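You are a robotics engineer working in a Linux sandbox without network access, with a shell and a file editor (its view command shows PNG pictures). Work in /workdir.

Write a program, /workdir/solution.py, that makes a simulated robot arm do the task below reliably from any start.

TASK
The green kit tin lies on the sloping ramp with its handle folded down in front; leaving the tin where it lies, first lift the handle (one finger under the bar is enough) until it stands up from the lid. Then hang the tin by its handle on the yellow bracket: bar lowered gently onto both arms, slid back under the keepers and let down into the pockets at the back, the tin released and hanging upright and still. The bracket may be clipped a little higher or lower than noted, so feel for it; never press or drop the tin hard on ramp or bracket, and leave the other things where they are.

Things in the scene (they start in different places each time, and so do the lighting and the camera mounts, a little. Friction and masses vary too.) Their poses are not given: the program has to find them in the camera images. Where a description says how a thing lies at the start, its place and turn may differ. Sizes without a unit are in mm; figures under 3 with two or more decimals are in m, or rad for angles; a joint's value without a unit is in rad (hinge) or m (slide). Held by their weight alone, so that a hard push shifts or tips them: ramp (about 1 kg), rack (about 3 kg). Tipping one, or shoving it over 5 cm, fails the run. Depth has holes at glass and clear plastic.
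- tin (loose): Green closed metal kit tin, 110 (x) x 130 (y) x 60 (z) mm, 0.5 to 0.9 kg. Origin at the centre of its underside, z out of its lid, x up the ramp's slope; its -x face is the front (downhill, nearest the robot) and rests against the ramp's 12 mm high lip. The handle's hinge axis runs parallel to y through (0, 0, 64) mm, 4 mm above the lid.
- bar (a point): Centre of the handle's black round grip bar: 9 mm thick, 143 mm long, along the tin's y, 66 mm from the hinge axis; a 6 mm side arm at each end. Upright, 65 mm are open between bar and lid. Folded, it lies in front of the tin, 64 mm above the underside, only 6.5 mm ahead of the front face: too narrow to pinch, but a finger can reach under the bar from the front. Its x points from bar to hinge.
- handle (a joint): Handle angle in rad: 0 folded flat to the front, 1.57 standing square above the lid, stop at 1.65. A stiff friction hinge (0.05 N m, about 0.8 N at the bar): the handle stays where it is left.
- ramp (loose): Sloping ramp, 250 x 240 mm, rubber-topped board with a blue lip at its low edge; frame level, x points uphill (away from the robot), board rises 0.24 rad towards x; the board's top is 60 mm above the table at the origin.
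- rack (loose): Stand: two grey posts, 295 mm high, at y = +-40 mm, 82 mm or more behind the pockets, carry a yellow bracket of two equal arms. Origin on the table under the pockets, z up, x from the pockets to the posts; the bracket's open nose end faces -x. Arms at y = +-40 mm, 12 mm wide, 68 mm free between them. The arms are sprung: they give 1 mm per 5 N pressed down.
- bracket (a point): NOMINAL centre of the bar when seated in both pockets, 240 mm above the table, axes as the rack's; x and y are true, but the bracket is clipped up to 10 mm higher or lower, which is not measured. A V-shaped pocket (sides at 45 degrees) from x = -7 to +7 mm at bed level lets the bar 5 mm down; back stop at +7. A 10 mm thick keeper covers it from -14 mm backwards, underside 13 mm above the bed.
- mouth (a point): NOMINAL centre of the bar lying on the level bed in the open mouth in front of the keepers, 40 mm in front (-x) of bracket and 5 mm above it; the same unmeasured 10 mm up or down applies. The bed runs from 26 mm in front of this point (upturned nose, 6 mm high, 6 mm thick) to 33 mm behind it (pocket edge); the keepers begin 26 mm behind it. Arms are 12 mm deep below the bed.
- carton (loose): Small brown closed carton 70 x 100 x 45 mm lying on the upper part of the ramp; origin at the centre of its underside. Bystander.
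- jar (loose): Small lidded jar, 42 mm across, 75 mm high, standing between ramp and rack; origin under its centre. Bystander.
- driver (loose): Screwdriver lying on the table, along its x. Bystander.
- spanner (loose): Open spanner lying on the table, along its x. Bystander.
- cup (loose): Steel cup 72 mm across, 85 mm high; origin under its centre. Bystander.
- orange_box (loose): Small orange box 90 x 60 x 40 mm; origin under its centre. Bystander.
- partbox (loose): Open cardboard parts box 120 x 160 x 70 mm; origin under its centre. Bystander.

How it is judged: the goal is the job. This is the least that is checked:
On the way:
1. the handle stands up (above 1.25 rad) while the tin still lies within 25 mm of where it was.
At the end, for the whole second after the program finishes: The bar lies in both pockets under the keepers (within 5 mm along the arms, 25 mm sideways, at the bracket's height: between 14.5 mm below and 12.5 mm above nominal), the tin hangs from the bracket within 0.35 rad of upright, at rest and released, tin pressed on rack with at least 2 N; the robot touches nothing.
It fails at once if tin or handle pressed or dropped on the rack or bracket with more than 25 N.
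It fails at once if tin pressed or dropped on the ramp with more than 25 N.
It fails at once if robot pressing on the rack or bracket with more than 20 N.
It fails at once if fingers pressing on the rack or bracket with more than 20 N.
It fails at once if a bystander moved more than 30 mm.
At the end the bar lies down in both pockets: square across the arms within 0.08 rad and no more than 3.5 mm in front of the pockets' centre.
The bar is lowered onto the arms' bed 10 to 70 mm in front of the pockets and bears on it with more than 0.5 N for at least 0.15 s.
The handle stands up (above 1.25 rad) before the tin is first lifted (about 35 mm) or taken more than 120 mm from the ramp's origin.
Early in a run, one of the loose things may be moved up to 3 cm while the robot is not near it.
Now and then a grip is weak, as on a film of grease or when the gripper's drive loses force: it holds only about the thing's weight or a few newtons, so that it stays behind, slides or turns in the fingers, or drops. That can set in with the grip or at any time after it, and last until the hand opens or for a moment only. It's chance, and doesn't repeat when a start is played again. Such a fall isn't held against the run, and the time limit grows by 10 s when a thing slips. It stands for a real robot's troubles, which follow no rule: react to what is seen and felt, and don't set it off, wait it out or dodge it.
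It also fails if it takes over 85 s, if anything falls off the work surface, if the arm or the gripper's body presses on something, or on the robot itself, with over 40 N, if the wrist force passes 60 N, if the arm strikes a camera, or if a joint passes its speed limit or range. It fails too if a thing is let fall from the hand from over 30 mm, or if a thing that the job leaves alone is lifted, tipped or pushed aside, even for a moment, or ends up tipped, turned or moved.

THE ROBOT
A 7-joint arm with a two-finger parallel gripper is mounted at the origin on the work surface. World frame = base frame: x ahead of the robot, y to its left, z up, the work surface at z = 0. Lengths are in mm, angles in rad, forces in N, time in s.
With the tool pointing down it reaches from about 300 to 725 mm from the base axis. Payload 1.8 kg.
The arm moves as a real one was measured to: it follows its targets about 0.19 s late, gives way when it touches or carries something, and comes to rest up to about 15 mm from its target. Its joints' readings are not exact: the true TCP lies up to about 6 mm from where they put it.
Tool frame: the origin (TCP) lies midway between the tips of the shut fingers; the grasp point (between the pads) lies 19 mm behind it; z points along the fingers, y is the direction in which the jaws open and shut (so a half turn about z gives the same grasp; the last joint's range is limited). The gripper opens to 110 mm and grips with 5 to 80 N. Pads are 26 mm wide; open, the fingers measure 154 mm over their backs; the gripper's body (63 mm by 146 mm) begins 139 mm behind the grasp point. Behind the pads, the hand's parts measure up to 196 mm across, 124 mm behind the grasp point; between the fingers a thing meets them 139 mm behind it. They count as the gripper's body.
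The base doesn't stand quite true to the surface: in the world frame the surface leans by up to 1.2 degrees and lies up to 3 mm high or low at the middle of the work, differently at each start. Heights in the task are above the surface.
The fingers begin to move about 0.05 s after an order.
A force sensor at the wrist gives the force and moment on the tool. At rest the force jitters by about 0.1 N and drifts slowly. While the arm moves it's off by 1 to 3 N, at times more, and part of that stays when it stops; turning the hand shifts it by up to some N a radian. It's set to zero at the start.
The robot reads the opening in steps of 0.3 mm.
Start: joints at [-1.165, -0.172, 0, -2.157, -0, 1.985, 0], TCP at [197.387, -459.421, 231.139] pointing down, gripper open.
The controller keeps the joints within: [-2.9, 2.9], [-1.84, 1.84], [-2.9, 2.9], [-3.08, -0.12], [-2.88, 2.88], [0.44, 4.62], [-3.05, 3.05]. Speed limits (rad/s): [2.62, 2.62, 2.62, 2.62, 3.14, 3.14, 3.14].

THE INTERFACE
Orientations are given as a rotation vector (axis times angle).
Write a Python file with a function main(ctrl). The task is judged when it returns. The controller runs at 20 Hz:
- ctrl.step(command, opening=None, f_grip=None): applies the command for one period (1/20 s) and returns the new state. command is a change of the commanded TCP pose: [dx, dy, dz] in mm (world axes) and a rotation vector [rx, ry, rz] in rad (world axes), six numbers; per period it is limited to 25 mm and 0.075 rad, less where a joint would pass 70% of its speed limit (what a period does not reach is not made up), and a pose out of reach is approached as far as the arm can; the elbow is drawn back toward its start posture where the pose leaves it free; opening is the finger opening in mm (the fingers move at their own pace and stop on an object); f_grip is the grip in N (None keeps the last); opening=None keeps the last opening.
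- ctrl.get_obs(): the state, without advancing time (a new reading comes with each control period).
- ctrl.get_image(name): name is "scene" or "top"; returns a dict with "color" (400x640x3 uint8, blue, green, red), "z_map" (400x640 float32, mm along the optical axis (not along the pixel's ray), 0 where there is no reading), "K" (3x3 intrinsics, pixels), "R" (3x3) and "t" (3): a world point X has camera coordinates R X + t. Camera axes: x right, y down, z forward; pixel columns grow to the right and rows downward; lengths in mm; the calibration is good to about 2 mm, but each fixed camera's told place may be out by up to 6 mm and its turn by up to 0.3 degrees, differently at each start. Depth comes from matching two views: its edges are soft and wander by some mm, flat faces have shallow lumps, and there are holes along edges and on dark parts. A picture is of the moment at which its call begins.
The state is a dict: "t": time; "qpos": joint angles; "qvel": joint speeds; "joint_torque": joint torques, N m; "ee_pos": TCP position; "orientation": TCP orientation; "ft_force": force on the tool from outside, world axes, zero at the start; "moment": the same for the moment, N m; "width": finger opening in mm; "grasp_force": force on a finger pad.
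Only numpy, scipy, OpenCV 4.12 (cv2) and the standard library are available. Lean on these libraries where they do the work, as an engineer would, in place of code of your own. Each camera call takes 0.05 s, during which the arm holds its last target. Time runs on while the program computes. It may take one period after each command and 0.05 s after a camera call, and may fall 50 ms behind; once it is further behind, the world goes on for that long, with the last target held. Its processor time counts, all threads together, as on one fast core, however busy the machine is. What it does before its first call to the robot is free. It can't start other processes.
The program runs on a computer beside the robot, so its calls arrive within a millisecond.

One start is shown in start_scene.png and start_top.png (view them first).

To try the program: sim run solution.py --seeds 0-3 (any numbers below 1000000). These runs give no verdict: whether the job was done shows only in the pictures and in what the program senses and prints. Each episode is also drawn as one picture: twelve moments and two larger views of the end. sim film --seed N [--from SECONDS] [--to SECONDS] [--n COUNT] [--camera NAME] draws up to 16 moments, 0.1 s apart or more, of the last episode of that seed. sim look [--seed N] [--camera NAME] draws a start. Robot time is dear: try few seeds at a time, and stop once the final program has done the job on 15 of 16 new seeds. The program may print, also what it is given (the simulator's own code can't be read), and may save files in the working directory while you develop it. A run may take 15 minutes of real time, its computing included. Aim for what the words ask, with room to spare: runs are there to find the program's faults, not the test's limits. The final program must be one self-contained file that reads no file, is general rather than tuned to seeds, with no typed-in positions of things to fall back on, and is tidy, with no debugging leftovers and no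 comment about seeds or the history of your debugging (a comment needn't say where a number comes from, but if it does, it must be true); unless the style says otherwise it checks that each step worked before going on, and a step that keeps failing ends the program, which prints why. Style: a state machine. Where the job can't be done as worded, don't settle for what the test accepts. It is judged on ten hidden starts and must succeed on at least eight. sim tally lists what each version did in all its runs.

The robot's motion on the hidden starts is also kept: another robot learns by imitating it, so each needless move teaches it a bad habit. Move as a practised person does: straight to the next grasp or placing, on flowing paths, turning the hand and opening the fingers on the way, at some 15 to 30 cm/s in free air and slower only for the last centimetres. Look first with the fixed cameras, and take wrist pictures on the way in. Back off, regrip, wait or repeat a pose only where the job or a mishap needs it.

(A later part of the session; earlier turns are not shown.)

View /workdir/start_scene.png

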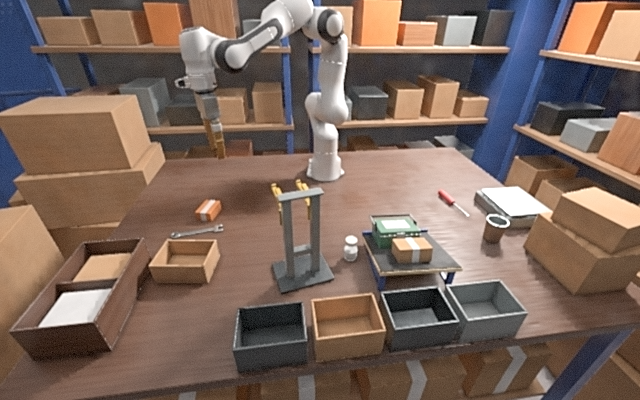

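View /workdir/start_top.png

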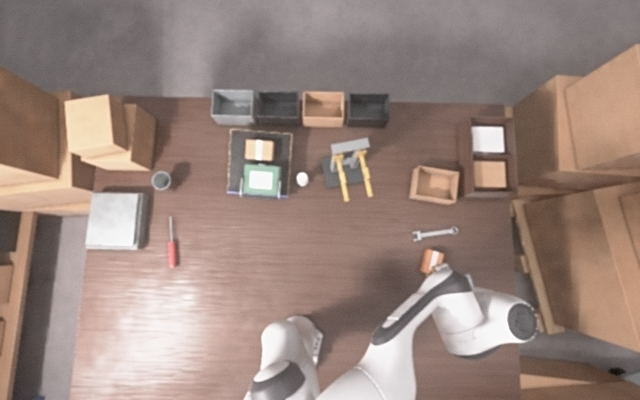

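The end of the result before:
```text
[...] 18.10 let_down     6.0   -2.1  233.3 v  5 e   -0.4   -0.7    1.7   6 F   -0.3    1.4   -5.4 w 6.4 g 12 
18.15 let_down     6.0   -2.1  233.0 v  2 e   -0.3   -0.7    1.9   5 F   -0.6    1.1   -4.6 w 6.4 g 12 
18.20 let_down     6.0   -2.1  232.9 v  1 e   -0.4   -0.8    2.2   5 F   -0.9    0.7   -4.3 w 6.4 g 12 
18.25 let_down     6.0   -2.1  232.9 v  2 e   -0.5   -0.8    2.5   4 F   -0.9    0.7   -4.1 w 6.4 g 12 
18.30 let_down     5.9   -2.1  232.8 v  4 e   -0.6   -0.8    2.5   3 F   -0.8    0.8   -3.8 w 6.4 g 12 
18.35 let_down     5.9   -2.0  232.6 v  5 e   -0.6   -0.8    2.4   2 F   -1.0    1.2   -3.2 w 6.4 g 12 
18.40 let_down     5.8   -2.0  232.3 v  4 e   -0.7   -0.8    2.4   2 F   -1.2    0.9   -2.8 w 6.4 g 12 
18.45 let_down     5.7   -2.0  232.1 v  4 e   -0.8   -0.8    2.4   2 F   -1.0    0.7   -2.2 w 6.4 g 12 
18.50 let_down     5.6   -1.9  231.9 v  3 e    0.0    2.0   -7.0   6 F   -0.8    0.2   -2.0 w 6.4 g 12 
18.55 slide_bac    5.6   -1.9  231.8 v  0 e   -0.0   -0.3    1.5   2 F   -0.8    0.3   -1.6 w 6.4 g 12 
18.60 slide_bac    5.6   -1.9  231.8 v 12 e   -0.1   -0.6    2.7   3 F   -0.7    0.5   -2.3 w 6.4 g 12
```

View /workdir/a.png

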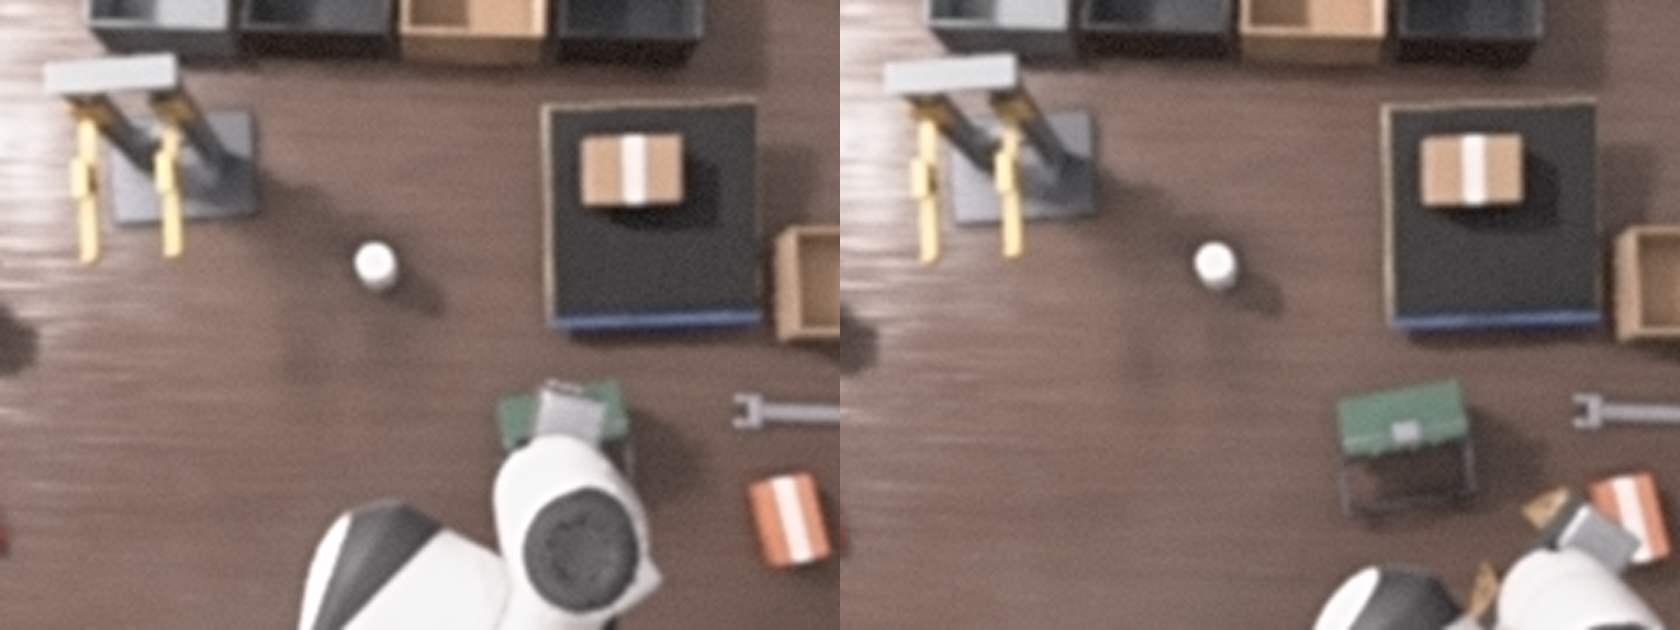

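```bash
cd /workdir && cat -n solution.py | sed -n 1,420p
```

```bash
cd /workdir && cat -n solution.py | sed -n '420,$p'; cat mkdev.py
```

```text
     1	"""Raise the kit tin's handle, carry the tin by it and hang it in the bracket's pockets.
     2	
     3	The fixed cameras give the poses of tin and rack. The last millimetres are found by touch:
     4	the tin's front face, the bracket's bed and the pockets' back stop.
     5	Units: mm, rad, N, s.
     6	"""
     7	from collections import deque
     8	
     9	import cv2
    10	import numpy as np
    11	from scipy import stats
    12	from scipy.linalg import expm
    13	from scipy.spatial import cKDTree
    14	from scipy.spatial.transform import Rotation
    15	
    16	X, Y, Z = np.eye(3)
    17	
    18	# The tin, in its own frame.
    19	RAMP_SLOPE = 0.24
    20	FRONT_FACE = -55.0
    21	LID = 60.0
    22	LABEL = np.array([64.5, 85.5])
    23	HINGE = np.array([0.0, 0.0, 64.0])
    24	TIN_CENTRE = np.array([0.0, 0.0, 30.0])
    25	HANDLE_LENGTH = 66.0
    26	BAR_RADIUS = 4.5
    27	HANDLE_UP = 1.54                # short of the hinge's stop, so that the tin is not tipped
    28	
    29	# The rack, in its own frame. The BAR_ values are places of the bar's centre.
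    30	BED = 240.5
    31	ARM_Y = 40.0
    32	NOSE_X = -72.0
    33	CROSSBAR = np.array([32.0, 122.0])
    34	CROSSBAR_CENTRE = np.array([95.0, 0.0, 297.0])
    35	BAR_ON_BED = BED + BAR_RADIUS
    36	BAR_ENTRY_Z = 274.0             # the bar passes over the noses and the lid under the arms
    37	BAR_ENTRY_X = -108.0
    38	BAR_MOUTH_X = -42.0
    39	BAR_STOP_X = 2.5
    40	
    41	# The hand. Pitch is the fingers' slant towards the tin's back, counted from the lid's normal.
    42	FINGERS_DOWN = np.array([[0.0, -1.0, 0.0], [-1.0, 0.0, 0.0], [0.0, 0.0, -1.0]])
    43	PAD_WIDTH = 26.0
    44	HOOK_PITCH = 0.56
    45	HOOK_OPENING = 80.0
    46	WIDE_HOOK_OPENING = 105.0       # after a mishap, when the handle may be half up
    47	HOOK_HEIGHT = 35.0              # of the lower fingertip on the front face, between lip and bar
    48	GRIP_PITCH = 0.2
    49	GRIP_DEPTH = 22.0               # of the bar behind the fingertips
    50	CARRY_GRIP = 50.0
    51	GUIDE_GRIP = 12.0               # lets the bar level itself on the two arms
    52	BAR_WIDTHS = (2.5, 12.0)        # the opening while the bar is held
    53	BEARING = 3.0                   # load on the bed while the bar slides
    54	TIN_WEIGHT = 7.0                # middle of its range
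    55	
    56	WORK_MIDDLE = np.array([550.0, 0.0, 0.0])
    57	PERIOD = 0.05
    58	TRAVEL_SPEED = 280.0
    59	CARRY_SPEED = 230.0
    60	FEEL_SPEED = 22.0
    61	TURN_SPEED = 1.15
    62	CLOSE_TURN_SPEED = 0.5          # a quickly turning hand strays from its path
    63	TIME_LIMIT = 80.0
    64	MAX_TRIES = 4
    65	
    66	
    67	class Failure(Exception):
    68	    """The job cannot be finished."""
    69	
    70	
    71	# ---------------------------------------------------------------- geometry
    72	
    73	def unit(v):
    74	    return v / np.linalg.norm(v)
    75	
    76	
    77	def turn(axis, angle=1.0):
    78	    return Rotation.from_rotvec(axis * angle).as_matrix()
    79	
    80	
    81	def rotvec(R):
    82	    return Rotation.from_matrix(R).as_rotvec()
    83	
    84	
    85	def axes(x, z):
    86	    """Axes with the given z, and with x as near the given one as that allows."""
    87	    y = unit(np.cross(z, x))
    88	    return np.column_stack([np.cross(y, z), y, z])
    89	
    90	
    91	def azimuth(v):
    92	    return np.arctan2(v[1], v[0])
    93	
    94	
    95	def to_cylinder(p):
    96	    return np.array([np.hypot(p[0], p[1]), azimuth(p), p[2]])
    97	
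    98	
    99	def from_cylinder(c):
   100	    return np.array([c[0] * np.cos(c[1]), c[0] * np.sin(c[1]), c[2]])
   101	
   102	
   103	def ease(u):
   104	    u = np.clip(u, 0.0, 1.0)
   105	    return u * u * (3 - 2 * u)
   106	
   107	
   108	def grid(xs, ys):
   109	    x, y = np.meshgrid(xs, ys, indexing="ij")
   110	    return np.stack([x, y, np.zeros_like(x)], -1)
   111	
   112	
   113	class Frame:
   114	    """A pose: origin p, axes in the columns of R."""
   115	
   116	    def __init__(self, p, R):
   117	        self.p, self.R = np.array(p, float), R
   118	
   119	    def at(self, local):
   120	        return self.p + np.asarray(local, float) @ self.R.T
   121	
   122	    def local(self, world):
   123	        return (world - self.p) @ self.R
   124	
   125	    def moved(self, shift):
   126	        return Frame(self.p + shift, self.R)
   127	
   128	    def step_to(self, other):
   129	        """The shift and the rotation vector, in world axes, that lead to the other pose."""
   130	        return np.r_[other.p - self.p, rotvec(other.R @ self.R.T)]
   131	
   132	    def stepped(self, step):
   133	        return Frame(self.p + step[:3], turn(step[3:]) @ self.R)
   134	
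   135	    def towards(self, other, share):
   136	        return self.stepped(share * self.step_to(other))
   137	
   138	
   139	def bar_centre(angle):
   140	    """The bar's place in the tin's frame at a handle angle."""
   141	    return HINGE + HANDLE_LENGTH * np.array([-np.cos(angle), 0.0, np.sin(angle)])
   142	
   143	
   144	def bezier(a, b, c, d, u):
   145	    return (1 - u) ** 3 * a + 3 * u * (1 - u) ** 2 * b + 3 * u * u * (1 - u) * c + u ** 3 * d
   146	
   147	
   148	# ---------------------------------------------------------------- seeing
   149	
   150	class View:
   151	    """One picture of a fixed camera, with the table's plane as that camera sees it."""
   152	
   153	    def __init__(self, image):
   154	        self.blue, self.green, self.red = cv2.split(image["color"].astype(np.float32))
   155	        self.depth, self.K, self.R = image["z_map"], image["K"], image["R"]
   156	        self.eye = -self.R.T @ image["t"]
   157	        sparse = np.zeros(self.depth.shape, bool)
   158	        sparse[::3, ::3] = True
   159	        p = self.points(sparse)
   160	        self.floor, self.up = fit_plane(p[in_work_area(p) & (np.abs(p[:, 2]) < 35)], (25, 12, 7, 5))
   161	
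   162	    def rays(self, u, v):
   163	        return np.stack([u, v, np.ones_like(u)], -1) @ (np.linalg.inv(self.K).T @ self.R)
   164	
   165	    def points(self, mask):
   166	        v, u = np.nonzero(mask & (self.depth > 0))
   167	        return self.eye + self.rays(u, v) * self.depth[v, u, None]
   168	
   169	    def height(self, points):
   170	        return (points - self.floor) @ self.up
   171	
   172	    def on_plane(self, u, v, point, normal):
   173	        rays = self.rays(u, v)
   174	        return self.eye + rays * ((point - self.eye) @ normal / (rays @ normal))[..., None]
   175	
   176	    def sample(self, picture, points):
   177	        c = (points - self.eye) @ (self.K @ self.R).T
   178	        return cv2.remap(picture, (c[..., :2] / c[..., 2:]).astype(np.float32), None, cv2.INTER_LINEAR)
   179	
   180	    def tin_paint(self):
   181	        return (self.green > self.red + 6) & (self.green > self.blue + 3)
   182	
   183	
   184	class Table:
   185	    """The work surface: its lean is measured, its height at the middle of the work is nominal."""
   186	
   187	    def __init__(self, views):
   188	        self.up = unit(sum(view.up for view in views))
   189	
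   190	    def level(self, height):
   191	        return WORK_MIDDLE + height * self.up
   192	
   193	    def heading(self, yaw):
   194	        return axes(np.array([np.cos(yaw), np.sin(yaw), 0.0]), self.up)
   195	
   196	
   197	def in_work_area(points):
   198	    return (points[..., 0] > 200) & (points[..., 0] < 800) & (np.abs(points[..., 1]) < 520)
   199	
   200	
   201	def fit_plane(points, tolerances):
   202	    """A point and the upward normal of the plane that most of the points lie in."""
   203	    centre = np.median(points, axis=0)
   204	    A = np.column_stack([points[:, :2] - centre[:2], np.ones(len(points))])
   205	    c = np.array([0.0, 0.0, centre[2]])
   206	    for tolerance in tolerances:
   207	        near = np.abs(points[:, 2] - A @ c) < tolerance
   208	        c = np.linalg.lstsq(A[near], points[near, 2], rcond=None)[0]
   209	    return np.array([centre[0], centre[1], c[2]]), unit(np.array([-c[0], -c[1], 1.0]))
   210	
   211	
   212	def patches(mask, least):
   213	    """Masks of the few largest patches of at least that many pixels; thin gaps are bridged."""
   214	    bridged = cv2.morphologyEx(mask.astype(np.uint8), cv2.MORPH_CLOSE, np.ones((7, 7), np.uint8))
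   215	    _, labels, info, _ = cv2.connectedComponentsWithStats(bridged)
   216	    areas = info[1:, cv2.CC_STAT_AREA]
   217	    return (labels == k + 1 for k in np.argsort(-areas)[:5] if areas[k] >= least)
   218	
   219	
   220	def fit_rectangle(view, picture, frame, size, search):
   221	    """Frame of a bright rectangle within search (x, y) of the given frame's origin; None if none fits."""
   222	    cell, reach = 2.0, size / 2 + 8
   223	    plan = grid(*(np.arange(-r, r + 0.1, cell) for r in reach + search))
   224	    inside = np.all(np.abs(grid(*(np.arange(-r, r + 0.1, cell) for r in reach))[..., :2]) < size / 2, axis=-1)
   225	    match = cv2.matchTemplate(view.sample(picture, frame.at(plan)), inside.astype(np.float32), cv2.TM_CCOEFF_NORMED)
   226	    j, i = cv2.minMaxLoc(match)[3]
   227	    frame = Frame(frame.at(plan[i, j] + [*reach, 0.0]), frame.R)
   228	
   229	    across = np.arange(-8.0, 8.1, 0.5)
   230	    for _ in range(3):
   231	        offsets, twists, weights, roughness = [], [], [], []
   232	        for side in range(4):
   233	            half, half_length = size[side % 2] / 2, size[1 - side % 2] / 2
   234	            along = np.linspace(7 - half_length, half_length - 7, 21)
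   235	            facing = Frame(frame.p, frame.R @ turn(Z, side * np.pi / 2))
   236	            fall = -np.gradient(view.sample(picture, facing.at(grid(half + across, along))).T, axis=1)
   237	            peak = np.maximum(fall - 0.5 * np.abs(fall.max(axis=1, keepdims=True)), 0.0) + 1e-9
   238	            edge = half + peak @ across / peak.sum(axis=1)
   239	            gradient, offset = stats.siegelslopes(edge, along)
   240	            offsets.append(offset)
   241	            twists.append(-gradient)
   242	            misfit = edge - offset - gradient * along
   243	            weights.append(along.var() / (0.05 + misfit.var()))
   244	            roughness.append(np.median(np.abs(misfit)))
   245	        ahead, behind = np.array(offsets[:2]), np.array(offsets[2:])
   246	        frame = Frame(frame.at([*(ahead - behind) / 2, 0.0]), frame.R @ turn(Z, np.average(twists, weights=weights)))
   247	    settled = np.all(np.abs(ahead - behind) < 3) and np.ptp(twists[::2]) < 0.12
   248	    return frame if settled and np.all(np.abs(ahead + behind - size) < 6) and max(roughness) < 1.2 else None
   249	
   250	
   251	def find_tin(view, table):
   252	    """The tin's frame, from the white label on its green lid; None if the lid is not in view."""
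   253	    paint = view.tin_paint()
   254	    for patch in patches(paint, 150):
   255	        lid = np.zeros(patch.shape, np.uint8)
   256	        cv2.fillConvexPoly(lid, cv2.convexHull(cv2.findNonZero(patch.astype(np.uint8))), 1)
   257	        inner = cv2.erode(lid, np.ones((7, 7), np.uint8)) > 0
   258	        points = view.points(inner)
   259	        if len(points) < 150 or not in_work_area(np.median(points, axis=0)):
   260	            continue
   261	        point, normal = fit_plane(points, (25, 10, 6))
   262	        dark, bright = np.median(view.red[patch & paint]), np.percentile(view.red[inner], 85)
   263	        label = next(patches(inner & (view.red > (dark + bright) / 2), 150), None)
   264	        if label is None or bright < dark + 20:
   265	            continue
   266	        v, u = np.nonzero(label)
   267	        height = view.height(view.on_plane(u.mean(), v.mean(), point, normal))
   268	        centre = view.on_plane(u.mean(), v.mean(), table.level(height), table.up)
   269	        short_side = np.linalg.eigh(np.cov(view.on_plane(u, v, centre, normal).T))[1][:, 1]
   270	        x = short_side * np.sign(short_side[0])
   271	        # Depth gives the lid's tilt only roughly: prefer the ramp's or the table's if it fits.
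   272	        for slope in (RAMP_SLOPE, 0.0):
   273	            resting = table.heading(azimuth(x)) @ turn(Y, -slope) @ Z
   274	            if resting @ normal > np.cos(RAMP_SLOPE / 2):
   275	                normal = resting
   276	        top = fit_rectangle(view, view.red, Frame(centre, axes(x, normal)), LABEL, (10, 10))
   277	        if top is not None:
   278	            return Frame(top.at(-LID * Z), top.R)
   279	    return None
   280	
   281	
   282	def find_raised_handle(view, tin):
   283	    """The handle's angle if its bar shows as a dark line over the lid, else None."""
   284	    angles = np.arange(0.75, 1.7, 0.03)
   285	    bars = np.array([bar_centre(a) for a in angles])[:, None] + np.linspace(-36, 36, 13)[:, None] * Y
   286	    before, on, behind = (view.sample(view.green, tin.at(bars + x * X)) for x in (-9, 0, 9))
   287	    darkness = np.median(1 - on / np.maximum(np.minimum(before, behind), 1.0), axis=1)
   288	    return angles[darkness.argmax()] if darkness.max() > 0.15 else None
   289	
   290	
   291	def match_bracket(view, table, yellow, middle):
   292	    """The rack's rough frame if the two arms show round the point middle, else None."""
   293	    cell = 3.0
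   294	    xs, ys = np.arange(NOSE_X - 30, 115.0, cell), np.arange(-66.0, 66.1, cell)
   295	    arms = np.outer((xs > NOSE_X) & (xs < 75), np.abs(np.abs(ys) - ARM_Y) < 8).astype(np.float32)
   296	    arms = cv2.GaussianBlur(arms, (0, 0), 1.0)
   297	    plan = grid(np.arange(-170.0, 170.0, cell), np.arange(-111.0, 111.0, cell))
   298	    matches = []
   299	    for yaw in np.arange(-0.6, 0.61, 0.06):
   300	        frame = Frame(middle, table.heading(yaw))
   301	        match = cv2.matchTemplate(view.sample(yellow, frame.at(plan)), arms, cv2.TM_CCOEFF_NORMED)
   302	        _, score, _, (j, i) = cv2.minMaxLoc(match)
   303	        matches.append((score, Frame(frame.at(plan[i, j] - [xs[0], ys[0], BED]), frame.R)))
   304	    score, rough = max(matches, key=lambda m: m[0])
   305	    return rough if score > 0.7 else None
   306	
   307	
   308	def find_rack(view, table):
   309	    """The rack's frame, from the two yellow arms and the crossbar on its posts; None if not in view."""
   310	    yellow = np.clip(np.minimum(view.red, view.green) - view.blue - 20.0, 0.0, 35.0)
   311	    points = view.points(yellow > 15)
   312	    points = points[in_work_area(points) & (np.abs(view.height(points) - BED) < 35)]
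   313	    for _ in range(3):          # the fingers are yellowish too
   314	        if len(points) < 20:
   315	            break
   316	        crowd = cKDTree(points).query_ball_point(points[::5], 90.0, return_length=True)
   317	        near = np.linalg.norm(points - points[::5][crowd.argmax()], axis=1) < 130
   318	        middle, points = points[near].mean(axis=0), points[~near]
   319	        middle += ((table.level(BED) - middle) @ table.up) * table.up
   320	        rough = match_bracket(view, table, yellow, middle)
   321	        if rough is not None:
   322	            top = fit_rectangle(view, view.blue, Frame(rough.at(CROSSBAR_CENTRE), rough.R), CROSSBAR, (36, 14))
   323	            return None if top is None else Frame(top.at(-CROSSBAR_CENTRE), top.R)
   324	    return None
   325	
   326	
   327	def tin_hangs(view, rack):
   328	    """Whether the tin's paint shows in the air under the bracket."""
   329	    p = rack.local(view.points(view.tin_paint()))
   330	    return np.sum(np.all(np.abs(p - [0.0, 0.0, 145.0]) < [130.0, 100.0, 55.0], axis=1)) > 60
   331	
   332	
   333	# ---------------------------------------------------------------- moving
   334	
   335	class Arm:
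   336	    """Follows a queue of straight legs with rounded corners, and trims out the arm's sag and friction.
   337	
   338	    The trim is the difference between the measured pose and that of an ideal arm, a damped
   339	    second-order lag one period late, which is given the same commands.
   340	    """
   341	
   342	    SMOOTHING = np.hanning(10)[1:-1] / np.hanning(10).sum()
   343	    IDEAL_LAG = expm(PERIOD * np.array([[0.0, -1.0], [8.5 ** 2, -2 * 0.74 * 8.5]]))
   344	    TRIM_RATE = 0.4
   345	    TRIM_LIMIT = np.array([30.0] * 3 + [0.15] * 3)
   346	    COMPLIANCE = 0.8            # mm per N
   347	
   348	    def __init__(self, ctrl):
   349	        self.ctrl = ctrl
   350	        self.forces = deque([np.zeros(3)] * 12, maxlen=12)
   351	        self.read(ctrl.get_obs())
   352	        self.sent = self.pose
   353	        self.opening, self.grip = self.width, CARRY_GRIP
   354	        self.trim = np.zeros(6)
   355	        self.halt()
   356	
   357	    def read(self, obs):
   358	        self.time, self.width, self.last_joint = obs["t"], obs["width"], obs["qpos"][-1]
   359	        self.pose = Frame(obs["ee_pos"], turn(np.asarray(obs["orientation"])))
   360	        self.force = np.asarray(obs["ft_force"])
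   361	        self.forces.append(self.force)
   362	
   363	    def halt(self, slack=None):
   364	        """Drop the queue and hold the present pose; slack is a direction in which to stop pushing."""
   365	        self.legs = deque()
   366	        self.goal = self.end = self.reference = self.pose
   367	        self.recent = deque([self.pose] * len(self.SMOOTHING), maxlen=len(self.SMOOTHING))
   368	        self.openings = deque([self.opening] * 8, maxlen=8)     # the fingers wait for the slower arm
   369	        if slack is not None:
   370	            self.trim[:3] -= (self.trim[:3] @ slack + 3.0) * slack
   371	        self.lag = np.array([self.pose.step_to(self.sent) - self.trim, np.zeros(6)])
   372	
   373	    def coast(self):
   374	        """Drop the queue and let the motion run out."""
   375	        self.legs.clear()
   376	        self.end = self.goal
   377	
   378	    def go(self, pose, speed, opening=None, turn_speed=TURN_SPEED):
   379	        """Queue a straight leg, with the opening to be reached at its end."""
   380	        change = self.end.step_to(pose)
   381	        duration = max(np.linalg.norm(change[:3]) / speed, np.linalg.norm(change[3:]) / turn_speed, 1e-3)
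   382	        self.legs.append([pose, opening, duration])
   383	        self.end = pose
   384	
   385	    def set_fingers(self, opening, grip=CARRY_GRIP):
   386	        self.opening, self.grip = opening, grip
   387	        self.openings.extend([opening] * self.openings.maxlen)
   388	
   389	    def plan_period(self):
   390	        left = PERIOD
   391	        while self.legs and left > 0:
   392	            pose, opening, duration = self.legs[0]
   393	            share = min(left / duration, 1.0)
   394	            self.goal = self.goal.towards(pose, share)
   395	            if opening is not None:
   396	                self.opening += share * (opening - self.opening)
   397	            self.legs[0][2] -= left
   398	            left -= duration
   399	            if share == 1.0:
   400	                self.legs.popleft()
   401	        self.recent.append(self.goal)
   402	        self.openings.append(self.opening)
   403	        self.reference = Frame(self.SMOOTHING @ [f.p for f in self.recent],
   404	                               Rotation.from_matrix([f.R for f in self.recent]).mean(self.SMOOTHING).as_matrix())
   405	
   406	    def step(self, yield_to):
   407	        """One period of control. The hand gives way to the force yield_to like a spring."""
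   408	        error = self.pose.step_to(self.sent) - self.lag[0]
   409	        error[:3] += self.COMPLIANCE * yield_to
   410	        self.trim = np.clip(self.trim + self.TRIM_RATE * (error - self.trim), -self.TRIM_LIMIT, self.TRIM_LIMIT)
   411	        self.plan_period()
   412	        command = self.sent.step_to(self.reference.stepped(self.trim))
   413	        command[:3] *= 24.0 / max(np.linalg.norm(command[:3]), 24.0)
   414	        command[3:] *= 0.074 / max(np.linalg.norm(command[3:]), 0.074)
   415	        self.sent = self.sent.stepped(command)
   416	        before = self.time
   417	        self.read(self.ctrl.step(command, self.openings[0], self.grip))
   418	        self.lag = np.linalg.matrix_power(self.IDEAL_LAG, round((self.time - before) / PERIOD)) @ self.lag
   419	        self.lag[0] += command
   420
```

```text
   420	
   421	    def force_change(self):
   422	        """How the force differs from that of a moment ago, which cancels the sensor's offset."""
   423	        return self.force - np.median(list(self.forces)[:-4], axis=0)
   424	
   425	    def run(self, until=lambda: False, settle=0.0, yield_to=lambda: np.zeros(3)):
   426	        """Work off the queue, then go on for settle seconds. True if until() ended it early."""
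   427	        spare = round(settle / PERIOD)
   428	        while self.legs or spare > 0:
   429	            spare -= not self.legs
   430	            self.step(yield_to())
   431	            if until():
   432	                return True
   433	        return False
   434	
   435	    def arrive(self):
   436	        """Work off the queue and let the hand come to its end."""
   437	        self.run(settle=0.35)
   438	        self.run(lambda: np.linalg.norm(self.end.p - self.pose.p) < 4.0, settle=0.8)
   439	
   440	
   441	# ---------------------------------------------------------------- the job
   442	
   443	class Job:
   444	    """The state machine. Each state is a method that returns the next state, or None at the end."""
   445	
   446	    def __init__(self, ctrl):
   447	        self.ctrl = ctrl
   448	        self.arm = Arm(ctrl)
   449	        self.table = self.tin = self.rack = None
   450	        self.felt_offset = None             # from where the top camera sees things to where they are felt
   451	        self.half_turn = np.eye(3)          # which of the two equal grasps is used
   452	        self.handle_angle = None            # None while it is folded
   453	        self.lean, self.hook_opening = 0.0, HOOK_OPENING
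   454	        self.bar_in_hand = self.hand_on_rack = None
   455	        self.entry_height = BAR_ENTRY_Z
   456	        self.bed_height = BAR_ON_BED
   457	        self.last_stop_x = np.inf
   458	        self.loaded_force = np.zeros(3)     # the force reading with the whole tin in the hand
   459	        self.setbacks = {}
   460	
   461	    def run(self):
   462	        state = self.survey
   463	        while state is not None:
   464	            if self.arm.time > TIME_LIMIT:
   465	                raise Failure("out of time")
   466	            print(f"{self.arm.time:5.1f} s  {state.__name__}")
   467	            state = state()
   468	
   469	    def setback(self, why, state):
   470	        """Go on with the given state, unless the same thing has gone wrong too often."""
   471	        print(f"{self.arm.time:5.1f} s  setback: {why}")
   472	        self.setbacks[why] = self.setbacks.get(why, 0) + 1
   473	        if self.setbacks[why] >= MAX_TRIES:
   474	            raise Failure(f"{why}, {MAX_TRIES} times")
   475	        return state
   476	
   477	    # ---- what is seen and felt
   478	
   479	    def view(self, camera="top"):
   480	        return View(self.ctrl.get_image(camera))
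   481	
   482	    def as_felt(self, seen):
   483	        return seen if self.felt_offset is None else seen.moved(self.felt_offset)
   484	
   485	    def see_tin(self, view):
   486	        tin = find_tin(view, self.table)
   487	        if tin is not None:
   488	            self.tin = self.as_felt(tin)
   489	            self.handle_angle = find_raised_handle(view, tin)
   490	        return tin is not None
   491	
   492	    def see_rack(self, view):
   493	        rack = find_rack(view, self.table)
   494	        if rack is not None:
   495	            self.rack = self.as_felt(rack)
   496	        return rack is not None
   497	
   498	    def bar_lost(self):
   499	        return self.arm.width < BAR_WIDTHS[0]
   500	
   501	    def bumped(self):
   502	        return np.linalg.norm(self.arm.force_change()) > 12.0
   503	
   504	    def bar_place(self):
   505	        """The held bar's centre in the rack's frame."""
   506	        return self.rack.local(self.arm.pose.at(self.bar_in_hand))
   507	
   508	    def load_on_rack(self):
   509	        """The rack's push on the tin, in the rack's axes."""
   510	        return (self.arm.force - self.loaded_force) @ self.rack.R
   511	
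   512	    # ---- poses of the hand
   513	
   514	    def finger_pose(self, tip, pitch, lean, opening):
   515	        """The pose that puts the lower finger's leading corner at tip, in the tin's frame."""
   516	        slant = turn(Y, -pitch)
   517	        centre = tip + slant @ [opening / 2, 0.0, abs(np.sin(lean)) * PAD_WIDTH / 2]
   518	        return Frame(self.tin.at(centre), self.tin.R @ slant @ FINGERS_DOWN @ turn(Y, lean) @ self.half_turn)
   519	
   520	    def hook_pose(self, ahead, height):
   521	        return self.finger_pose(np.array([FRONT_FACE - ahead, 0.0, height]), HOOK_PITCH, self.lean, self.hook_opening)
   522	
   523	    def grip_pitch(self):
   524	        """The usual pitch, or less where the tin lies so near the base that the elbow would run out."""
   525	        slope = np.arcsin(self.tin.R[:, 0] @ self.table.up)
   526	        return min(GRIP_PITCH, (to_cylinder(self.tin.p)[0] - 340.0) / 300.0 - slope)
   527	
   528	    def bar_pose(self, angle, pitch, lean, opening, gap=0.0, depth=GRIP_DEPTH):
   529	        """The pose with the lower pad a gap away from the bar, at a handle angle."""
   530	        tip = bar_centre(angle) - turn(Y, -pitch) @ [BAR_RADIUS + gap, 0.0, depth]
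   531	        return self.finger_pose(tip, pitch, lean, opening)
   532	
   533	    def rack_pose(self, x, z):
   534	        """The pose that holds the bar at (x, 0, z) in the rack's frame, with the tin hanging plumb."""
   535	        R = self.rack.R @ self.hand_on_rack
   536	        return Frame(self.rack.at([x, 0.0, z]) - R @ self.bar_in_hand, R)
   537	
   538	    def choose_grasp(self):
   539	        """Of the two equal grasps, take the one that keeps the last joint clear of its limits."""
   540	        self.half_turn = turn(Z, np.pi * (self.tin.p[1] > 0))
   541	
   542	    def travel(self, end, last_direction, opening):
   543	        """Queue a sweep about the base, spinning evenly and tilting late; it arches over the rack."""
   544	        start = self.arm.end
   545	        span = np.linalg.norm(end.p - start.p)
   546	        a, c, d = (to_cylinder(p) for p in (start.p, end.p - min(0.25 * span, 170.0) * last_direction, end.p))
   547	        swing = d[1] - a[1]
   548	        b = a + (d - a) * [1 / 3, 0.25, 0.0] - [0.15 * span, 0.0, 0.0]
   549	        c -= [0.02 * span, 0.15 * swing, 0.0]
   550	        if min(a[1], d[1]) < azimuth(self.rack.p) < max(a[1], d[1]):
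   551	            b[2], c[2] = max(b[2], 400.0), max(c[2], 385.0)
   552	        tilt = Rotation.align_vectors(end.R[:, 2], start.R[:, 2])[0].as_rotvec()
   553	        spin = rotvec(turn(tilt).T @ end.R @ start.R.T) @ -start.R[:, 2]
   554	        neutral = swing + self.arm.last_joint      # the spin that would centre the last joint
   555	        spin = neutral + (spin - neutral + np.pi) % (2 * np.pi) - np.pi
   556	        tilting = min(400.0 / span, 0.9)
   557	        for u in np.linspace(0.0, 1.0, 25)[1:]:
   558	            R = turn(tilt, ease(1 - (1 - u) / tilting)) @ turn(-start.R[:, 2], spin * u) @ start.R
   559	            speed = TRAVEL_SPEED * min(1.0, 0.45 + 5 * u, 0.55 + 3 * (1 - u))
   560	            self.arm.go(Frame(from_cylinder(bezier(a, b, c, d, u)), R), speed, opening)
   561	
   562	    # ---- states
   563	
   564	    def survey(self):
   565	        """Find table, tin and rack from the start pose."""
   566	        top = self.view()
   567	        self.table = Table([top, self.view("scene")])
   568	        if not (self.see_tin(top) and self.see_rack(top)):
   569	            return self.setback("tin or rack not found", self.survey)
   570	        self.choose_grasp()
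   571	        return self.reach_under_bar if self.handle_angle is None else self.reach_round_bar
   572	
   573	    def reach_under_bar(self):
   574	        """Bring the open hand to the tin's front, one finger below the bar and one above the lid."""
   575	        arm = self.arm
   576	        # Near the base a slanted hand would crowd the elbow, so it also leans out along the bar.
   577	        side = np.sign(self.tin.p[1])
   578	        sideways, radius = side * self.tin.p @ self.tin.R[:, 1], to_cylinder(self.tin.p)[0]
   579	        self.lean = side * (np.clip((420.0 - sideways) / 400.0, 0.2, 0.7) + np.clip((440.0 - radius) / 400.0, 0.0, 0.2))
   580	        self.choose_grasp()
   581	        self.travel(self.hook_pose(65.0, 100.0), unit(self.tin.R @ [0.45, 0.0, -0.9]), self.hook_opening)
   582	        if not arm.run(self.bumped):
   583	            self.see_tin(self.view())       # it may have been moved since the survey
   584	            arm.go(self.hook_pose(36.0, 48.0), 140.0)
   585	            arm.go(self.hook_pose(26.0, HOOK_HEIGHT), 90.0)
   586	            arm.go(self.hook_pose(14.0, HOOK_HEIGHT), 50.0)
   587	            if not arm.run(self.bumped):
   588	                return self.feel_front_face
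   589	        arm.halt()
   590	        return self.setback("the hand met something on its way to the tin", self.look_again)
   591	
   592	    def feel_front_face(self):
   593	        """Slip the lower finger under the bar until its tip meets the tin."""
   594	        arm, inward = self.arm, self.tin.R[:, 0]
   595	        face = self.hook_pose(0.0, HOOK_HEIGHT)
   596	        first_touch = self.felt_offset is None
   597	
   598	        def touched():
   599	            return (arm.pose.p - face.p) @ inward > -18.0 and arm.force_change() @ inward < -2.0
   600	
   601	        # A tin that has fallen onto the bare table slides away unfelt, but by then its place is known well.
   602	        arm.go(self.hook_pose(-22.0 if first_touch else -4.0, HOOK_HEIGHT), FEEL_SPEED)
   603	        found = arm.run(touched, settle=0.4)
   604	        arm.halt(slack=inward)
   605	        if first_touch and not found:
   606	            arm.go(self.hook_pose(45.0, HOOK_HEIGHT + 10), 100.0)
   607	            return self.setback("the tin's face was not felt", self.look_again)
   608	        offset = ((arm.pose.p - face.p) @ inward) * inward
   609	        print('offset',offset@inward)
   610	        self.tin = self.tin.moved(offset)
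   611	        if first_touch:
   612	            self.felt_offset, self.rack = offset, self.rack.moved(offset)
   613	        return self.raise_handle
   614	
   615	    def raise_handle(self):
   616	        """Lift the bar past the lid's edge and swing it up, righting and closing the hand on the way."""
   617	        self.arm.go(self.hook_pose(5.5, HOOK_HEIGHT + 3), 40.0)
   618	        lean = 0.85 * self.lean
   619	        self.arm.go(self.finger_pose(np.array([FRONT_FACE - 5.5, 0.0, 74.0]), HOOK_PITCH, lean, self.hook_opening),
   620	                    80.0, turn_speed=CLOSE_TURN_SPEED)
   621	        for u in np.linspace(0.1, 1.0, 10):
   622	            # The pad slides deeper over the bar only late, when its friction no longer holds the handle down.
   623	            late = ease((u - 0.3) / 0.7)
   624	            opening = self.hook_opening + u * (16.0 - self.hook_opening)
   625	            pose = self.bar_pose(0.4 + u * (HANDLE_UP - 0.4), HOOK_PITCH + u * (self.grip_pitch() - HOOK_PITCH),
   626	                                 lean * (1 - u), opening, 3.5 * late, 16.0 + late * (GRIP_DEPTH - 16.0))
   627	            self.arm.go(pose, 90.0, opening, turn_speed=CLOSE_TURN_SPEED)
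   628	        self.arm.arrive()
   629	        return self.grip_bar
   630	
   631	    def reach_round_bar(self):
   632	        """Come down over a handle that is already raised, and stand it square."""
   633	        arm, pitch = self.arm, self.grip_pitch()
   634	        above = self.bar_pose(self.handle_angle, pitch, 0.0, 60.0, gap=25.0, depth=-25.0)
   635	        self.travel(above, above.R[:, 2], 60.0)
   636	        arm.go(self.bar_pose(self.handle_angle, pitch, 0.0, 60.0, gap=25.0), 80.0)
   637	        if arm.run(self.bumped):
   638	            arm.halt()
   639	            return self.setback("the hand met something on its way to the bar", self.look_again)
   640	        for u in np.linspace(0.2, 1.0, 5):
   641	            angle, opening = self.handle_angle + u * (HANDLE_UP - self.handle_angle), 60.0 - 30.0 * u
   642	            arm.go(self.bar_pose(angle, pitch, 0.0, opening, gap=opening / 2 - BAR_RADIUS), 80.0, opening)
   643	        arm.arrive()
   644	        return self.grip_bar
   645	
   646	    def grip_bar(self):
   647	        """Close on the bar, and note how bar and tin sit in the hand."""
   648	        arm = self.arm
   649	        if not self.close_fingers(CARRY_GRIP):
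   650	            return self.setback("the bar was not caught", self.look_again)
   651	        bar = bar_centre(HANDLE_UP)
   652	        self.bar_in_hand = arm.pose.local(self.tin.at(bar)) * [1.0, 0.0, 1.0]
   653	        above_centre = bar - TIN_CENTRE
   654	        self.hand_on_rack = turn(Y, np.arctan2(-above_centre[0], above_centre[2])) @ self.tin.R.T @ arm.end.R
   655	        self.entry_height, self.bed_height = BAR_ENTRY_Z, BAR_ON_BED
   656	        return self.lift
   657	
   658	    def close_fingers(self, grip):
   659	        arm = self.arm
   660	        wait = 0.2 + arm.width / 400.0
   661	        arm.set_fingers(0.0, grip)
   662	        arm.run(settle=wait)
   663	        return BAR_WIDTHS[0] < arm.width < BAR_WIDTHS[1]
   664	
   665	    def lift(self):
   666	        """Take the tin's weight and clear the ramp's lip."""
   667	        arm = self.arm
   668	        arm.go(arm.end.moved(12.0 * self.table.up), 70.0)
   669	        arm.go(arm.end.moved(33.0 * self.table.up), 100.0)
   670	        if arm.run(self.bar_lost):
   671	            return self.dropped()
   672	        return self.carry
   673	
   674	    def carry(self):
   675	        """Swing the tin round in front of the jar and line it up before the bracket."""
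   676	        arm = self.arm
   677	        start = arm.end
   678	
   679	        def queue(shares):
   680	            end = self.rack_pose(BAR_ENTRY_X, self.entry_height)
   681	            reach = min(np.linalg.norm(end.p - start.p) / 300.0, 1.0)
   682	            first = start.p + reach * (self.tin.R @ [-60.0, 0.0, 15.0]) + 0.12 * (end.p - start.p)
   683	            second = end.p - 50.0 * reach * self.rack.R[:, 0]
   684	            for u in shares:
   685	                R = start.towards(end, ease(u / 0.8)).R
   686	                speed = CARRY_SPEED * min(1.0, 0.5 + 3 * u, 0.35 + 2 * (1 - u))
   687	                arm.go(Frame(bezier(start.p, first, second, end.p, u), R), speed)
   688	
   689	        # The rack may have been moved since the survey, so it is sighted again on the way.
   690	        shares, sighted = np.linspace(0.0, 1.0, 25)[1:], False
   691	        for part in (shares[:3], shares[3:6], shares[6:9]):
   692	            queue(part)
   693	            if arm.run(self.bar_lost):
   694	                return self.dropped()
   695	            sighted = sighted or self.see_rack(self.view())
   696	        queue(shares[9:])
   697	        if arm.run(self.bar_lost):
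   698	            return self.dropped()
   699	        return self.enter_mouth
   700	
   701	    def enter_mouth(self):
   702	        """Pass the bar over the noses, with the arms going between bar and lid."""
   703	        arm, inward = self.arm, self.rack.R[:, 0]
   704	
   705	        def blocked():
   706	            return arm.force_change() @ inward < -5.0
   707	
   708	        arm.go(self.rack_pose(BAR_MOUTH_X - 16, self.entry_height), 90.0)
   709	        arm.go(self.rack_pose(BAR_MOUTH_X - 8, self.entry_height - 5), 50.0)
   710	        if not arm.run(lambda: self.bar_lost() or blocked()):
   711	            return self.lower_onto_bed
   712	        if self.bar_lost():
   713	            return self.dropped()
   714	        arm.halt(slack=inward)
   715	        arm.go(self.rack_pose(BAR_ENTRY_X, self.entry_height), 80.0)
   716	        self.entry_height += 10.0
   717	        arm.go(self.rack_pose(BAR_ENTRY_X, self.entry_height), 80.0)
   718	        if arm.run(self.bar_lost):
   719	            return self.dropped()
   720	        return self.setback("the bar met the noses", self.enter_mouth)
   721	
   722	    def lower_onto_bed(self):
   723	        """Lower the bar until the bed takes part of the weight."""
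   724	        arm, up = self.arm, self.table.up
   725	
   726	        def landed():
   727	            return arm.force_change() @ up > 2.0 and self.bar_place()[2] < self.entry_height - 5
   728	
   729	        arm.go(self.rack_pose(BAR_MOUTH_X + 10, BAR_ON_BED - 22), 28.0)
   730	        found = arm.run(lambda: self.bar_lost() or landed(), settle=0.3)
   731	        if self.bar_lost():
   732	            return self.dropped()
   733	        self.loaded_force = arm.force - arm.force_change()
   734	        arm.halt()
   735	        if not found:
   736	            arm.go(self.rack_pose(BAR_MOUTH_X, self.entry_height), 80.0)
   737	            arm.go(self.rack_pose(BAR_ENTRY_X - 40, self.entry_height), 100.0)
   738	            arm.run()
   739	            self.see_rack(self.view())
   740	            return self.setback("the bed was not felt", self.enter_mouth)
   741	        self.bed_height = self.bar_place()[2]
   742	        print('bed',self.bar_place())
   743	        arm.set_fingers(0.0, GUIDE_GRIP)
   744	        if arm.run(self.bar_lost, settle=0.1, yield_to=self.bed_load_error):
   745	            return self.dropped()
   746	        return self.slide_back
   747	
   748	    def bed_load_error(self):
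   749	        return (self.load_on_rack()[2] - BEARING) * self.table.up
   750	
   751	    def slide_back(self):
   752	        """Slide the bar along the bed, under the keepers, until it meets the back stop."""
   753	        arm, inward = self.arm, self.rack.R[:, 0]
   754	
   755	        def stopped():
   756	            along, _, bearing = self.load_on_rack()
   757	            push = -along - 0.5 * max(bearing, 0.0)     # without the bed's friction
   758	            return push > (2.3 if self.bar_place()[0] > BAR_STOP_X - 12 else 5.0)
   759	
   760	        arm.go(self.rack_pose(max(BAR_STOP_X - 10, self.bar_place()[0]), self.bed_height), 40.0)
   761	        arm.go(self.rack_pose(BAR_STOP_X + 18, self.bed_height), 18.0)
   762	        found = arm.run(lambda: self.bar_lost() or stopped(), settle=0.3, yield_to=self.bed_load_error)
   763	        if self.bar_lost():
   764	            return self.dropped()
   765	        arm.halt(slack=inward)
   766	        print('stop',self.bar_place(),found)
   767	        if not found:
   768	            return self.setback("the back stop was not felt", self.back_out)
   769	        return self.let_down
   770	
   771	    def back_out(self):
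   772	        """Draw the bar back into the open mouth and lift it, to feel for the bed afresh."""
   773	        arm = self.arm
   774	        arm.set_fingers(0.0)
   775	        arm.go(self.rack_pose(BAR_MOUTH_X, self.bed_height + 1), 35.0)
   776	        arm.go(self.rack_pose(BAR_MOUTH_X, self.bed_height + 20), 50.0)
   777	        if arm.run(self.bar_lost, settle=0.5):
   778	            return self.dropped()
   779	        return self.lower_onto_bed
   780	
   781	    def let_down(self):
   782	        """Let the bar down into the pockets until they carry the whole tin."""
   783	        arm, inward = self.arm, self.rack.R[:, 0]
   784	        stop_x, _, z = self.bar_place()
   785	        arm.go(self.rack_pose(stop_x - BAR_STOP_X, z - 2), 20.0)
   786	        arm.go(self.rack_pose(stop_x - BAR_STOP_X, self.bed_height - 15), 15.0)
   787	        carried = arm.run(lambda: self.load_on_rack()[2] > TIN_WEIGHT, settle=0.3,
   788	                          yield_to=lambda: self.load_on_rack()[0] * inward)
   789	        arm.halt()
   790	        print('seat',self.bar_place(),self.bed_height-self.bar_place()[2],self.load_on_rack())
   791	        if carried and 3.5 < self.bed_height - self.bar_place()[2] < 10 and stop_x > BAR_STOP_X - 17:
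   792	            return self.release
   793	        if stop_x < BAR_STOP_X - 12:
   794	            return self.setback("the bar stuck in front of the pockets", self.back_out)
   795	        # A bar that slips in the fingers sinks unnoticed; then the same stop met twice has to do.
   796	        same_stop, self.last_stop_x = abs(stop_x - self.last_stop_x) < 2.5, stop_x
   797	        if same_stop:
   798	            return self.release
   799	        self.bed_height = self.bar_place()[2] + 1.0
   800	        return self.setback("the bar was not felt to sink into the pockets", self.slide_back)
   801	
   802	    def release(self):
   803	        """Open the hand, draw it out upwards and see that the tin stays."""
   804	        arm = self.arm
   805	        arm.set_fingers(32.0)
   806	        arm.run(settle=0.1)
   807	        arm.go(arm.end.moved(-35.0 * arm.end.R[:, 2]), 110.0)
   808	        arm.go(arm.end.moved(self.rack.R @ [-25.0, 0.0, 40.0]), 150.0)
   809	        arm.run(settle=0.6)
   810	        if not tin_hangs(self.view("scene"), self.rack):
   811	            return self.setback("the tin did not stay on the bracket", self.look_again)
   812	        return None
   813	
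   814	    # ---- after a mishap
   815	
   816	    def dropped(self):
   817	        """Stop, and see whether the tin has fallen onto the bracket or further."""
   818	        arm = self.arm
   819	        x, y, _ = self.bar_place()
   820	        on_bracket = False
   821	        arm.coast()
   822	        if x > NOSE_X - 10 and abs(y) < ARM_Y:
   823	            arm.halt()
   824	            arm.run(settle=0.4)
   825	            on_bracket = tin_hangs(self.view("scene"), self.rack)
   826	        return self.setback("the tin slipped from the fingers", self.regrip_on_bed if on_bracket else self.look_again)
   827	
   828	    def regrip_on_bed(self):
   829	        """Take hold of the bar again where it has fallen, on the bracket's bed."""
   830	        arm = self.arm
   831	        x = np.clip(self.bar_place()[0], -55.0, 0.0)
   832	        arm.set_fingers(50.0)
   833	        arm.run(settle=0.15)
   834	        arm.go(self.rack_pose(x, BAR_ON_BED - 3), 60.0)
   835	        arm.arrive()
   836	        if not self.close_fingers(GUIDE_GRIP):
   837	            return self.setback("the bar was not caught on the bed", self.regrip_on_bed)
   838	        arm.run(settle=0.2)
   839	        self.bed_height = self.bar_place()[2]
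   840	        self.loaded_force = arm.force - TIN_WEIGHT * self.table.up
   841	        return self.slide_back
   842	
   843	    def look_again(self):
   844	        """Draw the hand up and back, and if need be aside, until the top camera sees the tin."""
   845	        arm = self.arm
   846	        self.hook_opening = WIDE_HOOK_OPENING
   847	        arm.set_fingers(max(arm.opening, 60.0))
   848	        arm.run(settle=0.1)
   849	        here = arm.end
   850	        radius, bearing = np.linalg.norm(here.p[:2]), azimuth(here.p)
   851	        upright = self.table.heading(azimuth(self.tin.R[:, 0])) @ turn(Y, -0.15) @ FINGERS_DOWN @ self.half_turn
   852	        back = Frame(turn(Z, bearing) @ [max(radius - 130.0, min(radius, 400.0)), 0.0, max(here.p[2] + 30.0, 240.0)], upright)
   853	        arm.go(here.moved(30.0 * Z), 120.0)
   854	        away = np.sign(azimuth(self.tin.p) - azimuth(self.rack.p))
   855	        for swing in (0.0, 0.4, 0.8, -0.4, -0.8):
   856	            aside = turn(Z, np.clip(bearing + away * swing, -0.9, 0.9) - bearing)
   857	            arm.go(Frame(aside @ back.p, aside @ back.R), 220.0)
   858	            arm.run(settle=0.1)
   859	            view = self.view()
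   860	            if self.see_tin(view):
   861	                self.see_rack(view)
   862	                return self.reach_under_bar if self.handle_angle is None else self.reach_round_bar
   863	        raise Failure("the tin is nowhere to be seen lying lid up")
   864	
   865	
   866	def main(ctrl):
   867	    try:
   868	        Job(ctrl).run()
   869	        print("done: the tin hangs in the pockets")
   870	    except Failure as why:
   871	        print(f"stopped: {why}")
import sys
s=open('solution.py').read()
s+='''

_main=main
def main(ctrl):
    import pickle,time
    log=[];pics=[];marks=[]
    class C:
        def get_obs(s): return ctrl.get_obs()
        def get_image(s,n):
            i=ctrl.get_image(n); pics.append((ctrl.get_obs()['t'],n,i)); return i
        def step(s,c,w=None,g=None):
            if DROP and log:
                if not marks and log[-1]['st']==DROP[0] and sum(l['st']==DROP[0] for l in log)>=DROP[1]: marks.append(log[-1]['t']); print('INJECT',marks)
                if marks and log[-1]['t']<marks[0]+.35 and w<11: w=11.
            o=ctrl.step(c,w,g); a=J.arm
            fr=sys._getframe(); nm=''
            while fr:
                if fr.f_back and fr.f_back.f_code.co_name=='run' and isinstance(fr.f_back.f_locals.get('self'),Job): nm=fr.f_code.co_name; break
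                fr=fr.f_back
            log.append(dict(o,st=nm,ref=a.reference.p,exp=a.sent.stepped(-a.lag[0]-a.trim).p,expR=a.sent.stepped(-a.lag[0]-a.trim).R,sent=a.sent.p,sentR=a.sent.R,w=w,tin=(J.tin.p,J.tin.R),rack=(J.rack.p,J.rack.R),bih=J.bar_in_hand)); return o
    import sys
    J=Job(C())
    DROP=HOOKS
    try:
        J.run(); print('done')
    except Failure as e: print('stopped',e)
    finally:
        fn='data/r_%d.pkl'%(time.time_ns()//10**6%10**8); pickle.dump((log,pics),open(fn,'wb')); print(fn)
'''.replace('HOOKS',sys.argv[1] if len(sys.argv)>1 else 'None')
open(sys.argv[2] if len(sys.argv)>2 else 'dev.py','w').write(s)
```

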